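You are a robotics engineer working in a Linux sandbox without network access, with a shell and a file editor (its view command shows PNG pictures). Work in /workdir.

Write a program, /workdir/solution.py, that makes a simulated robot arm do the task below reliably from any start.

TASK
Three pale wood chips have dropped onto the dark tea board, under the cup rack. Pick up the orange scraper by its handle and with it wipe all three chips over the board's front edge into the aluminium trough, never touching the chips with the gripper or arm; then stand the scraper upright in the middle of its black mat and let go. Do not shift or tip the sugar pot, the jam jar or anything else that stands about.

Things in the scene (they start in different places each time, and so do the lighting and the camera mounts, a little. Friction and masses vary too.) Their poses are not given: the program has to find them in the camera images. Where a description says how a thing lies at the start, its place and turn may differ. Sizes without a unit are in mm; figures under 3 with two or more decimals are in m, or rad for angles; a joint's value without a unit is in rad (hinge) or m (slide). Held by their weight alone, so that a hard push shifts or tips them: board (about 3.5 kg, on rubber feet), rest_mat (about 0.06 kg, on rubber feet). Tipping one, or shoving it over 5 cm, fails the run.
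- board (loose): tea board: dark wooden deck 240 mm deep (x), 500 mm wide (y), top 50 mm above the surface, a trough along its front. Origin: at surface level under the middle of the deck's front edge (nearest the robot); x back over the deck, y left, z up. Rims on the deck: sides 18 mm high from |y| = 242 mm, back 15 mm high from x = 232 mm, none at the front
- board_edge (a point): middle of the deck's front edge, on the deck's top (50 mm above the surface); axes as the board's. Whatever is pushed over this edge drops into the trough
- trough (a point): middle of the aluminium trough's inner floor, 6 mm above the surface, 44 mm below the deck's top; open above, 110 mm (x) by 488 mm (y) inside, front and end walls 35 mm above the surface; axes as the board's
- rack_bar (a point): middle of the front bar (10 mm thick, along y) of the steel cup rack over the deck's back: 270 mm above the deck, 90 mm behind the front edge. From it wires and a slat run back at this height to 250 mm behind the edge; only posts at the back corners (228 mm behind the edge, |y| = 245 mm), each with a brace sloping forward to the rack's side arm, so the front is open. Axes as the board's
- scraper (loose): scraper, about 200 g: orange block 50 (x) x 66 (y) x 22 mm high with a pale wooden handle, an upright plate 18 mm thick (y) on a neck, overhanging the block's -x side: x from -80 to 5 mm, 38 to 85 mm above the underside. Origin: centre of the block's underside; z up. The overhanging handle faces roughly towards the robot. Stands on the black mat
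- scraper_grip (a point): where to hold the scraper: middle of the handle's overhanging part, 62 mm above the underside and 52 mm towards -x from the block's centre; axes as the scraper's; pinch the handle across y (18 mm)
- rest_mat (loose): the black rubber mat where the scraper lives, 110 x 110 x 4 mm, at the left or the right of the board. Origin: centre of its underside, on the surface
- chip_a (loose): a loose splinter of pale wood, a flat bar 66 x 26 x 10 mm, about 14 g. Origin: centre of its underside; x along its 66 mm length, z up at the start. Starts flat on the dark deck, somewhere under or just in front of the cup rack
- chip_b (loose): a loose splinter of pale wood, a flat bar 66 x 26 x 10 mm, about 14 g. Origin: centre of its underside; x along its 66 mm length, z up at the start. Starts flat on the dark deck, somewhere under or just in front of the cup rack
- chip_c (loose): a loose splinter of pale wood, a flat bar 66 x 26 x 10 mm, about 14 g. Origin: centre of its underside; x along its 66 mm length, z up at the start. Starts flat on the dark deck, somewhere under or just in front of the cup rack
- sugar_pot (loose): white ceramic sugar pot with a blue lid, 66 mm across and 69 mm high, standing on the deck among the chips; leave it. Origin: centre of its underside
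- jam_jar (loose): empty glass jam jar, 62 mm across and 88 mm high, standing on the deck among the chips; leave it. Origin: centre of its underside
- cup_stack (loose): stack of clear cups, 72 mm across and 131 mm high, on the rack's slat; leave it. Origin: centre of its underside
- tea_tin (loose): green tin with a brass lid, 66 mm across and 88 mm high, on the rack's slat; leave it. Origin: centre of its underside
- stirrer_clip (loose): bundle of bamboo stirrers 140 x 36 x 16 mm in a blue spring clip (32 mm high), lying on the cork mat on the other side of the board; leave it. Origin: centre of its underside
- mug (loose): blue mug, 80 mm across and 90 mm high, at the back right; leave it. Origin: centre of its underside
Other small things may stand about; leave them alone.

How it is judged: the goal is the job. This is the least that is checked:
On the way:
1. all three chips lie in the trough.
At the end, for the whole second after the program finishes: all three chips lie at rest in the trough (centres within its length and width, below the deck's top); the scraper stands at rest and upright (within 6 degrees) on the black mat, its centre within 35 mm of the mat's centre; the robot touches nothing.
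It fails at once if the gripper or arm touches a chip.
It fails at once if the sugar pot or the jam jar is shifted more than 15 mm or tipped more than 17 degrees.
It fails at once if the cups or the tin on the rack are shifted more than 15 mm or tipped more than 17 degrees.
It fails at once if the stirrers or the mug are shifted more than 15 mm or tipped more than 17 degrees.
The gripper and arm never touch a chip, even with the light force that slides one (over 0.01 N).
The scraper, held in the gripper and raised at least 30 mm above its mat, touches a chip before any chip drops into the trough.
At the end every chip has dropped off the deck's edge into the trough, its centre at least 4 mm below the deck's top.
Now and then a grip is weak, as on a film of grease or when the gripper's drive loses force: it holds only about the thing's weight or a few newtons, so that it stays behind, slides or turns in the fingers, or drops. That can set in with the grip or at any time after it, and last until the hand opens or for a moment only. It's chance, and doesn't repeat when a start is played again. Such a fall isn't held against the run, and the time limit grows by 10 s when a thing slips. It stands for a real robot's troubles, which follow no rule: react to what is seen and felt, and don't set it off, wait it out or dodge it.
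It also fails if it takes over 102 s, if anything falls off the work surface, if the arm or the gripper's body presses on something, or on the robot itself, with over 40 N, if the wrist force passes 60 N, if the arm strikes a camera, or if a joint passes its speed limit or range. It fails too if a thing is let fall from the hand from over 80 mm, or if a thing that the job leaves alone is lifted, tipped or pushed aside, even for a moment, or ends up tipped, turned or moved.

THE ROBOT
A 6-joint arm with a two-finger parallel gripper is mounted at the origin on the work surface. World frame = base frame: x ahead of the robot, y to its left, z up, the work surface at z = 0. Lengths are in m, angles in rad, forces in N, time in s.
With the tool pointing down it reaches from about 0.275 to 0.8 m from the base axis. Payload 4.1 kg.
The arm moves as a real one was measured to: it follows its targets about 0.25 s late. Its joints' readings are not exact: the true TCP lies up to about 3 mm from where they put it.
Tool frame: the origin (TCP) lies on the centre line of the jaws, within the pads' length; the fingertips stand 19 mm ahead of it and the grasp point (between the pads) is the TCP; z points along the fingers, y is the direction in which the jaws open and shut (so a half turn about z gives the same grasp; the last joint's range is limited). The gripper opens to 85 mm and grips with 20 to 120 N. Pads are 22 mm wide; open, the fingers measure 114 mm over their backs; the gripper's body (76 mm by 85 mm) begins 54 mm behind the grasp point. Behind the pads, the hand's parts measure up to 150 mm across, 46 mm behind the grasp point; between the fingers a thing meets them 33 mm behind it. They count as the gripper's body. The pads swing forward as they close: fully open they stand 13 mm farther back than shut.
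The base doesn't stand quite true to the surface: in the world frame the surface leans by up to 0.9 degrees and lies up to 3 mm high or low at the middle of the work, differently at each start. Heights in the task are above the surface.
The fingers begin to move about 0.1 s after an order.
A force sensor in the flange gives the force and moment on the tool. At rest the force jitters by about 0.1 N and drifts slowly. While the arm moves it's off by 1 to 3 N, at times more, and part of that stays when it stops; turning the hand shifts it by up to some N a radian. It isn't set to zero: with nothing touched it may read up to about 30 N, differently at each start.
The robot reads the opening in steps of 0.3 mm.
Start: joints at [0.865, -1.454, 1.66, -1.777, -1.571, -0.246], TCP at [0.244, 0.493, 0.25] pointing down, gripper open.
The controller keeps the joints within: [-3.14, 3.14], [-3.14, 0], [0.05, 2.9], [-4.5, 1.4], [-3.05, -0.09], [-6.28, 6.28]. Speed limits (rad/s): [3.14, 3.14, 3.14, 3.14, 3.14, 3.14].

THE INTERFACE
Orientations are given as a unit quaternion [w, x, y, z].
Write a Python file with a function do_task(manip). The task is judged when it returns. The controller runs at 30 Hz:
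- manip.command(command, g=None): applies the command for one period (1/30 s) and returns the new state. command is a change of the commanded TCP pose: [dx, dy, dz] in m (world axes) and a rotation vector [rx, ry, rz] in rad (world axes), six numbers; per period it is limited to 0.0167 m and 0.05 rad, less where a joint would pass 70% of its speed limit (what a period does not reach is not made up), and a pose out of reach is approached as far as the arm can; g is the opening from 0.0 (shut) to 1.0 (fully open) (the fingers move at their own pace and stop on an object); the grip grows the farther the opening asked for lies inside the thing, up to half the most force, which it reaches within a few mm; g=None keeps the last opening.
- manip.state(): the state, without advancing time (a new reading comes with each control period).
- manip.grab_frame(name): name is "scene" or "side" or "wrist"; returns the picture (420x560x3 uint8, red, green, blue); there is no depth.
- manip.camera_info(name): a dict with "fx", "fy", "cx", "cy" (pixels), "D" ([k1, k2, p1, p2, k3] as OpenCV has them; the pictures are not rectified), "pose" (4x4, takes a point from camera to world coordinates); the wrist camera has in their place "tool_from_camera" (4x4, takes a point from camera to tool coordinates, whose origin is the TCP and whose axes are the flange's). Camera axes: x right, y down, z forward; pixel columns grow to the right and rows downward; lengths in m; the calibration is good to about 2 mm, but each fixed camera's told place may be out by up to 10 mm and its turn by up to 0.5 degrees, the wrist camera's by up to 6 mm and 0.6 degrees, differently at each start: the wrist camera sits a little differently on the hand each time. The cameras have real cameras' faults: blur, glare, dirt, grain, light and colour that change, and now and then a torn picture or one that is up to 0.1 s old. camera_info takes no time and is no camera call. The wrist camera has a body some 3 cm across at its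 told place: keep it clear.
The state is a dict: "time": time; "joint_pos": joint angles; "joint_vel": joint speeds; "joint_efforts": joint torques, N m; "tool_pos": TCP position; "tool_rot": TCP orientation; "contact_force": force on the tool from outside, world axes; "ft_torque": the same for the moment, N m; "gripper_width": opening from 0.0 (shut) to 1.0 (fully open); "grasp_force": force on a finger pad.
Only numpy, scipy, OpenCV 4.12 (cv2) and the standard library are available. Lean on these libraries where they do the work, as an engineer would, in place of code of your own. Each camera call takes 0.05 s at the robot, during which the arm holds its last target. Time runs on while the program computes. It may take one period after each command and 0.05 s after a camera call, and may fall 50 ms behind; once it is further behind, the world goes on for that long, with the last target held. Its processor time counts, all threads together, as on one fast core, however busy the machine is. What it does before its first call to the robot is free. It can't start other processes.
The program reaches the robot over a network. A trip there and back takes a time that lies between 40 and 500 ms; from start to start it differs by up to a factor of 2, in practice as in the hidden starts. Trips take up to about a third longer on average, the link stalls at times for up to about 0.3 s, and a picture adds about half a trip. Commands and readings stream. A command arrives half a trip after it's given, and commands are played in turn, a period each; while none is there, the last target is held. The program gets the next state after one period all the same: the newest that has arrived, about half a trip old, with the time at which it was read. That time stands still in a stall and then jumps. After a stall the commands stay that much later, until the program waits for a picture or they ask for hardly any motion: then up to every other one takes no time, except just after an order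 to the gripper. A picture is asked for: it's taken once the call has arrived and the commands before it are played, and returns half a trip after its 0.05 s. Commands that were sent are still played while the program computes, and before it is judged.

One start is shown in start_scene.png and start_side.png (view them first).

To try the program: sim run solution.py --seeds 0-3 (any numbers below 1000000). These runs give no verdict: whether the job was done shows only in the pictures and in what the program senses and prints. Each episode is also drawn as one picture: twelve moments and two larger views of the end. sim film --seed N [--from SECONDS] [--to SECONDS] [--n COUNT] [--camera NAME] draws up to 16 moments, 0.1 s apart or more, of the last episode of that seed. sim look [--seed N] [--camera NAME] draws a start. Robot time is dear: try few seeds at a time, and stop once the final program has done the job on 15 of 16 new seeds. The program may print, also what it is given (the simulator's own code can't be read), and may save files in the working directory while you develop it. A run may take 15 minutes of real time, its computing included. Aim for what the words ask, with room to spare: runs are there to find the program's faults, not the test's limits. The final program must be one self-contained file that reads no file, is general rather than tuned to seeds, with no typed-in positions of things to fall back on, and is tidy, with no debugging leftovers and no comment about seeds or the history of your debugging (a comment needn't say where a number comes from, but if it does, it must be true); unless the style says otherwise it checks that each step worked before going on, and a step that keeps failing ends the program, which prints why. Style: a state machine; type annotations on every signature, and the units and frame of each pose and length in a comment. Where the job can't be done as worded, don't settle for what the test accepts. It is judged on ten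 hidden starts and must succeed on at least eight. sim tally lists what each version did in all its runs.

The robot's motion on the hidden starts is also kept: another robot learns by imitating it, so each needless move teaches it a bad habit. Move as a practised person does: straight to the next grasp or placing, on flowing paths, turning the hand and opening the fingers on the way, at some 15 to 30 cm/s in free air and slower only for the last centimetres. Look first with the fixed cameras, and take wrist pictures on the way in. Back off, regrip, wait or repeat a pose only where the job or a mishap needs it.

View /workdir/start_scene.png

View /workdir/start_side.png

```bash
cd /workdir; ls -la; sim --help; sim run --help; sim look --help; sim film --help; nproc; python3 -c "import cv2,scipy,numpy;print(cv2.__version__,scipy.__version__,numpy.__version__)"
```

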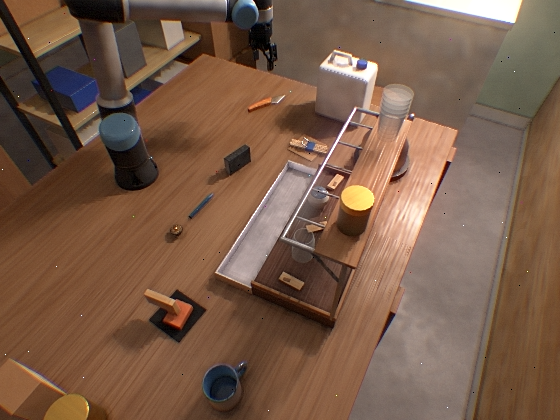

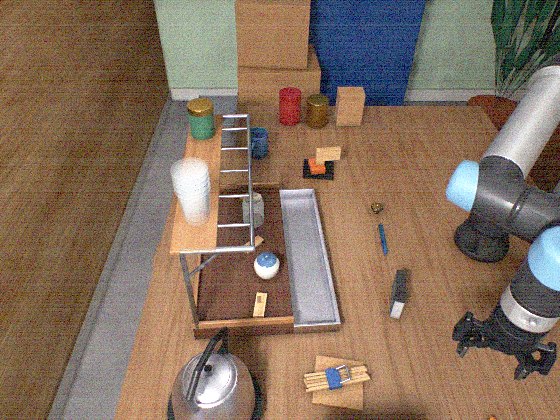

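```text
total 936
drwxr-xr-x  3 agent agent   4096 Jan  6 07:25 .
drwxr-xr-x 23 root  root    4096 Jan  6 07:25 ..
drwxr-xr-x  2 agent agent   4096 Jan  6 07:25 pics
-rw-r--r--  1 agent agent 368993 Jan  1  1970 start_scene.png
-rw-r--r--  1 agent agent 569950 Jan  1  1970 start_side.png
usage: sim [-h] {run,look,film,tally} ...

positional arguments:
  {run,look,film,tally}

options:
  -h, --help            show this help message and exit
usage: sim run [-h] [--seeds SEEDS] [--film] program

positional arguments:
  program

options:
  -h, --help     show this help message and exit
  --seeds SEEDS
  --film
usage: sim look [-h] [--seed SEED] [--camera CAMERA]

options:
  -h, --help       show this help message and exit
  --seed SEED
  --camera CAMERA
usage: sim film [-h] [--seed SEED] [--from START] [--to STOP] [--n N]
                [--camera CAMERA]

options:
  -h, --help       show this help message and exit
  --seed SEED
  --from START
  --to STOP
  --n N
  --camera CAMERA
4
4.12.0 1.16.1 2.3.5
```

```bash
cd /workdir; for s in 0 1 2 3 4 5; do sim look --seed $s; done; sim look --seed 0 --camera wrist; ls -la pics; sim tally
```

```text
picture: /workdir/pics/look_1.png
picture: /workdir/pics/look_2.png
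picture: /workdir/pics/look_3.png
picture: /workdir/pics/look_4.png
picture: /workdir/pics/look_5.png
picture: /workdir/pics/look_6.png
picture: /workdir/pics/look_7.png
total 2752
drwxr-xr-x 2 agent agent   4096 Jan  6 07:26 .
drwxr-xr-x 3 agent agent   4096 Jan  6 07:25 ..
-rw-r--r-- 1 agent agent 507141 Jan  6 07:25 look_1.png
-rw-r--r-- 1 agent agent 353351 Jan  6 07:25 look_2.png
-rw-r--r-- 1 agent agent 353700 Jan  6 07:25 look_3.png
-rw-r--r-- 1 agent agent 351258 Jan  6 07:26 look_4.png
-rw-r--r-- 1 agent agent 359341 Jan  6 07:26 look_5.png
-rw-r--r-- 1 agent agent 517349 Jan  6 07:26 look_6.png
-rw-r--r-- 1 agent agent 353452 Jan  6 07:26 look_7.png
no runs yet
```

```bash
cd /workdir; python3 -c "
import cv2,numpy as np
im=[cv2.imread(f'pics/look_{i}.png') for i in range(1,8)]
print([i.shape for i in im])
cv2.imwrite('m.png',np.vstack([np.hstack(im[:3]),np.hstack(im[3:6])]))"
```

View /workdir/m.png

View /workdir/pics/look_7.png

```text
[(420, 560, 3), (420, 560, 3), (420, 560, 3), (420, 560, 3), (420, 560, 3), (420, 560, 3), (420, 560, 3)]
```

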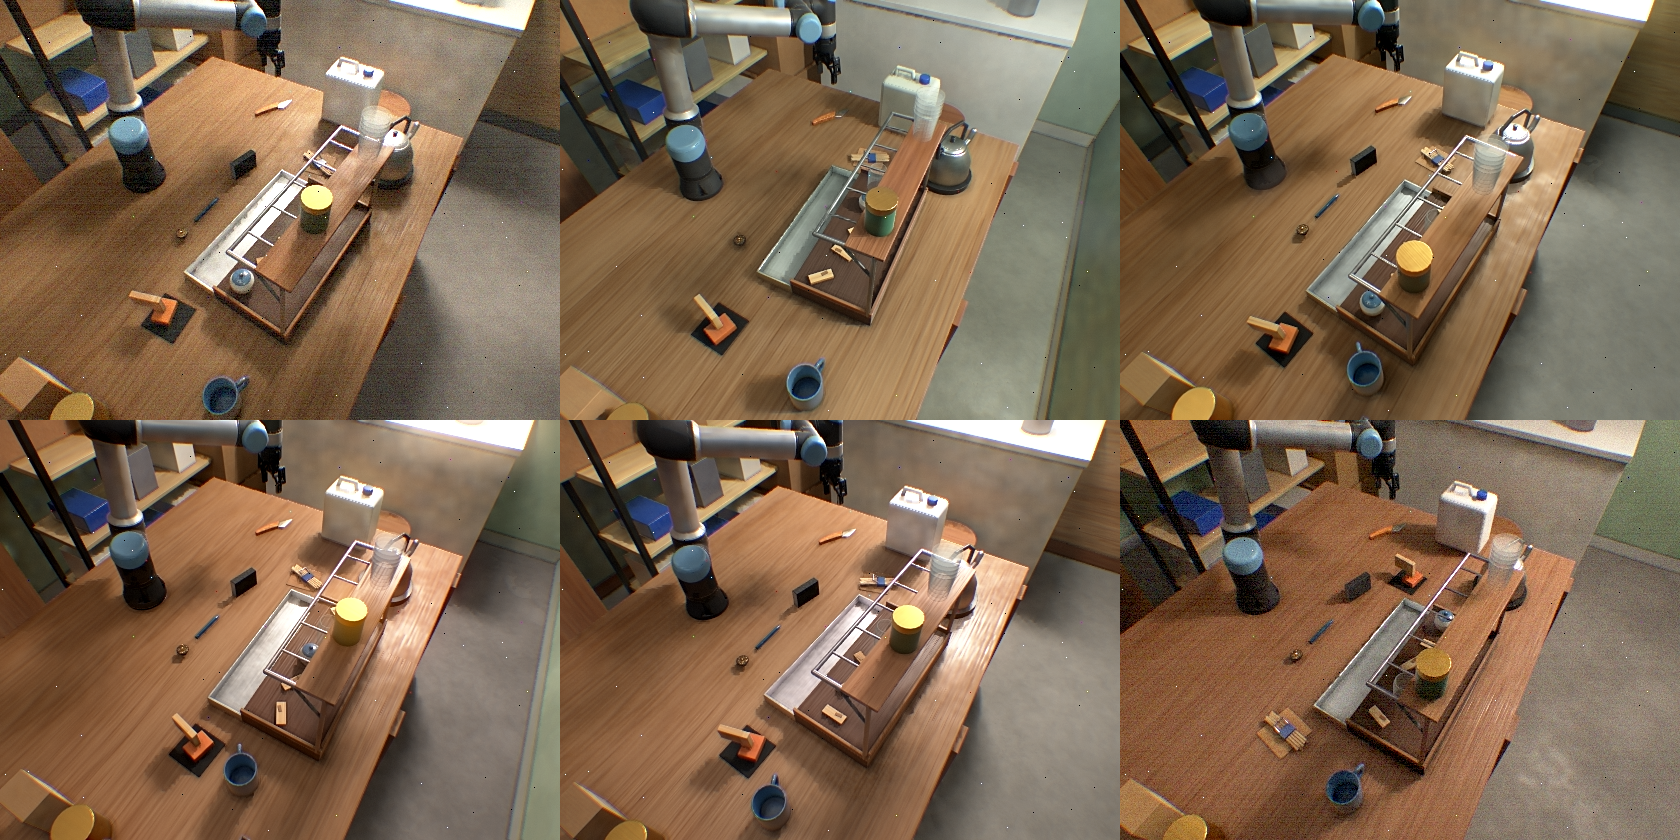

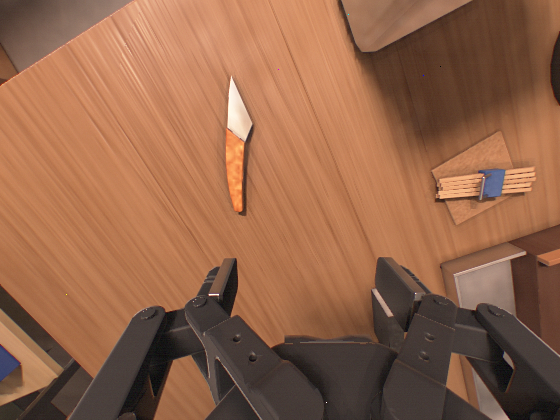

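```bash
cd /workdir; mkdir -p data; cat > probe.py <<'E'
import numpy as np, cv2, time, pickle, os
np.set_printoptions(precision=4,suppress=True)
def do_task(m):
    print(m.state())
    print([a for a in dir(m) if not a.startswith('_')])
    d={}
    for n in ['scene','side','wrist']:
        print(n,m.camera_info(n))
        d[n]=(m.grab_frame(n),m.camera_info(n)); print(m.state()['time'])
    for i in range(10):
        s=m.command([0]*6); print(s['time'],end=' ')
    pickle.dump(d,open('data/p0.pkl','wb'))
E
sim run probe.py --seeds 0; for s in 0 1 2 3 4 5; do sim look --seed $s --camera side; done;  python3 -c "
import cv2,numpy as np
im=[cv2.imread(f'pics/look_{i}.png') for i in range(8,14)]
cv2.imwrite('m.png',np.vstack([np.hstack(im[:3]),np.hstack(im[3:6])]))"; ls pics
```

View /workdir/m.png

```text
seed 0: ran (2.33 s)
  peaks (forces smoothed over 0.04 s; joint_speed as a share of its limit): {'wrist_N': 0.02, 'joint_speed': 0.0}
  printed:
    {'time': 0.0, 'joint_pos': array([ 0.8649, -1.4535,  1.66  , -1.7773, -1.5708, -0.2461]), 'joint_vel': array([ 0.0014, -0.0008, -0.0033, -0.0016, -0.0027, -0.0002]), 'joint_efforts': array([ -0.0324, -27.9404, -22.6498,  -2.5464,  -0.021 ,   0.016 ]), 'tool_pos': array([0.2441, 0.4929, 0.2503]), 'tool_rot': array([ 0.    ,  0.8496,  0.5274, -0.    ]), 'contact_force': array([  4.2871,   7.7868, -13.0139]), 'ft_torque': array([ 0.1834, -0.2401, -0.0827]), 'grasp_force': 0.0, 'gripper_width': 1.0004683840749415}
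    ['IKError', 'camera_info', 'command', 'grab_frame', 'state']
    scene {'fx': 378.0991666666667, 'fy': 377.6208333333334, 'cx': 283.57166666666666, 'cy': 209.75083333333333, 'D': array([-0.0562,  0.0644,  0.0006,  0.0008, -0.0208]), 'pose': array([[ 0.8705,  0.3827, -0.3095,  0.9027],
           [ 0.4922, -0.6723,  0.5529, -0.5833],
           [ 0.0035, -0.6336, -0.7736,  1.0005],
           [ 0.    ,  0.    ,  0.    ,  1.    ]])}
    0.1417
    side {'fx': 428.39124999999996, 'fy': 428.39124999999996, 'cx': 276.79625000000004, 'cy': 189.97875, 'D': array([0., 0., 0., 0., 0.]), 'pose': array([[-0.9998, -0.0149, -0.0126,  0.6109],
           [-0.0002,  0.6543, -0.7563,  0.8409],
           [ 0.0195, -0.7561, -0.6541,  0.9433],
           [ 0.    ,  0.    ,  0.    ,  1.    ]])}
    0.3583
    wrist {'fx': 234.94916666666668, 'fy': 234.94916666666668, 'cx': 279.5, 'cy': 209.5, 'D': array([0., 0., 0., 0., 0.]), 'tool_from_camera': array([[ 0.0003, -0.9555, -0.295 ,  0.076 ],
           [ 1.    ,  0.0002,  0.0003, -0.0145],
           [-0.0002, -0.295 ,  0.9555, -0.1239],
           [ 0.    ,  0.    ,  0.    ,  1.    ]])}
    0.5583
    0.6 0.625 0.6583 0.7083 0.7167 0.7583 0.8 0.8333 0.875 0.8917 
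seed 0 drawn, picture: /workdir/pics/film_1_0.png
1 run
picture: /workdir/pics/look_8.png
picture: /workdir/pics/look_9.png
picture: /workdir/pics/look_10.png
picture: /workdir/pics/look_11.png
picture: /workdir/pics/look_12.png
picture: /workdir/pics/look_13.png
film_1_0.png
look_1.png
look_10.png
look_11.png
look_12.png
look_13.png
look_2.png
look_3.png
look_4.png
look_5.png
look_6.png
look_7.png
look_8.png
look_9.png
```

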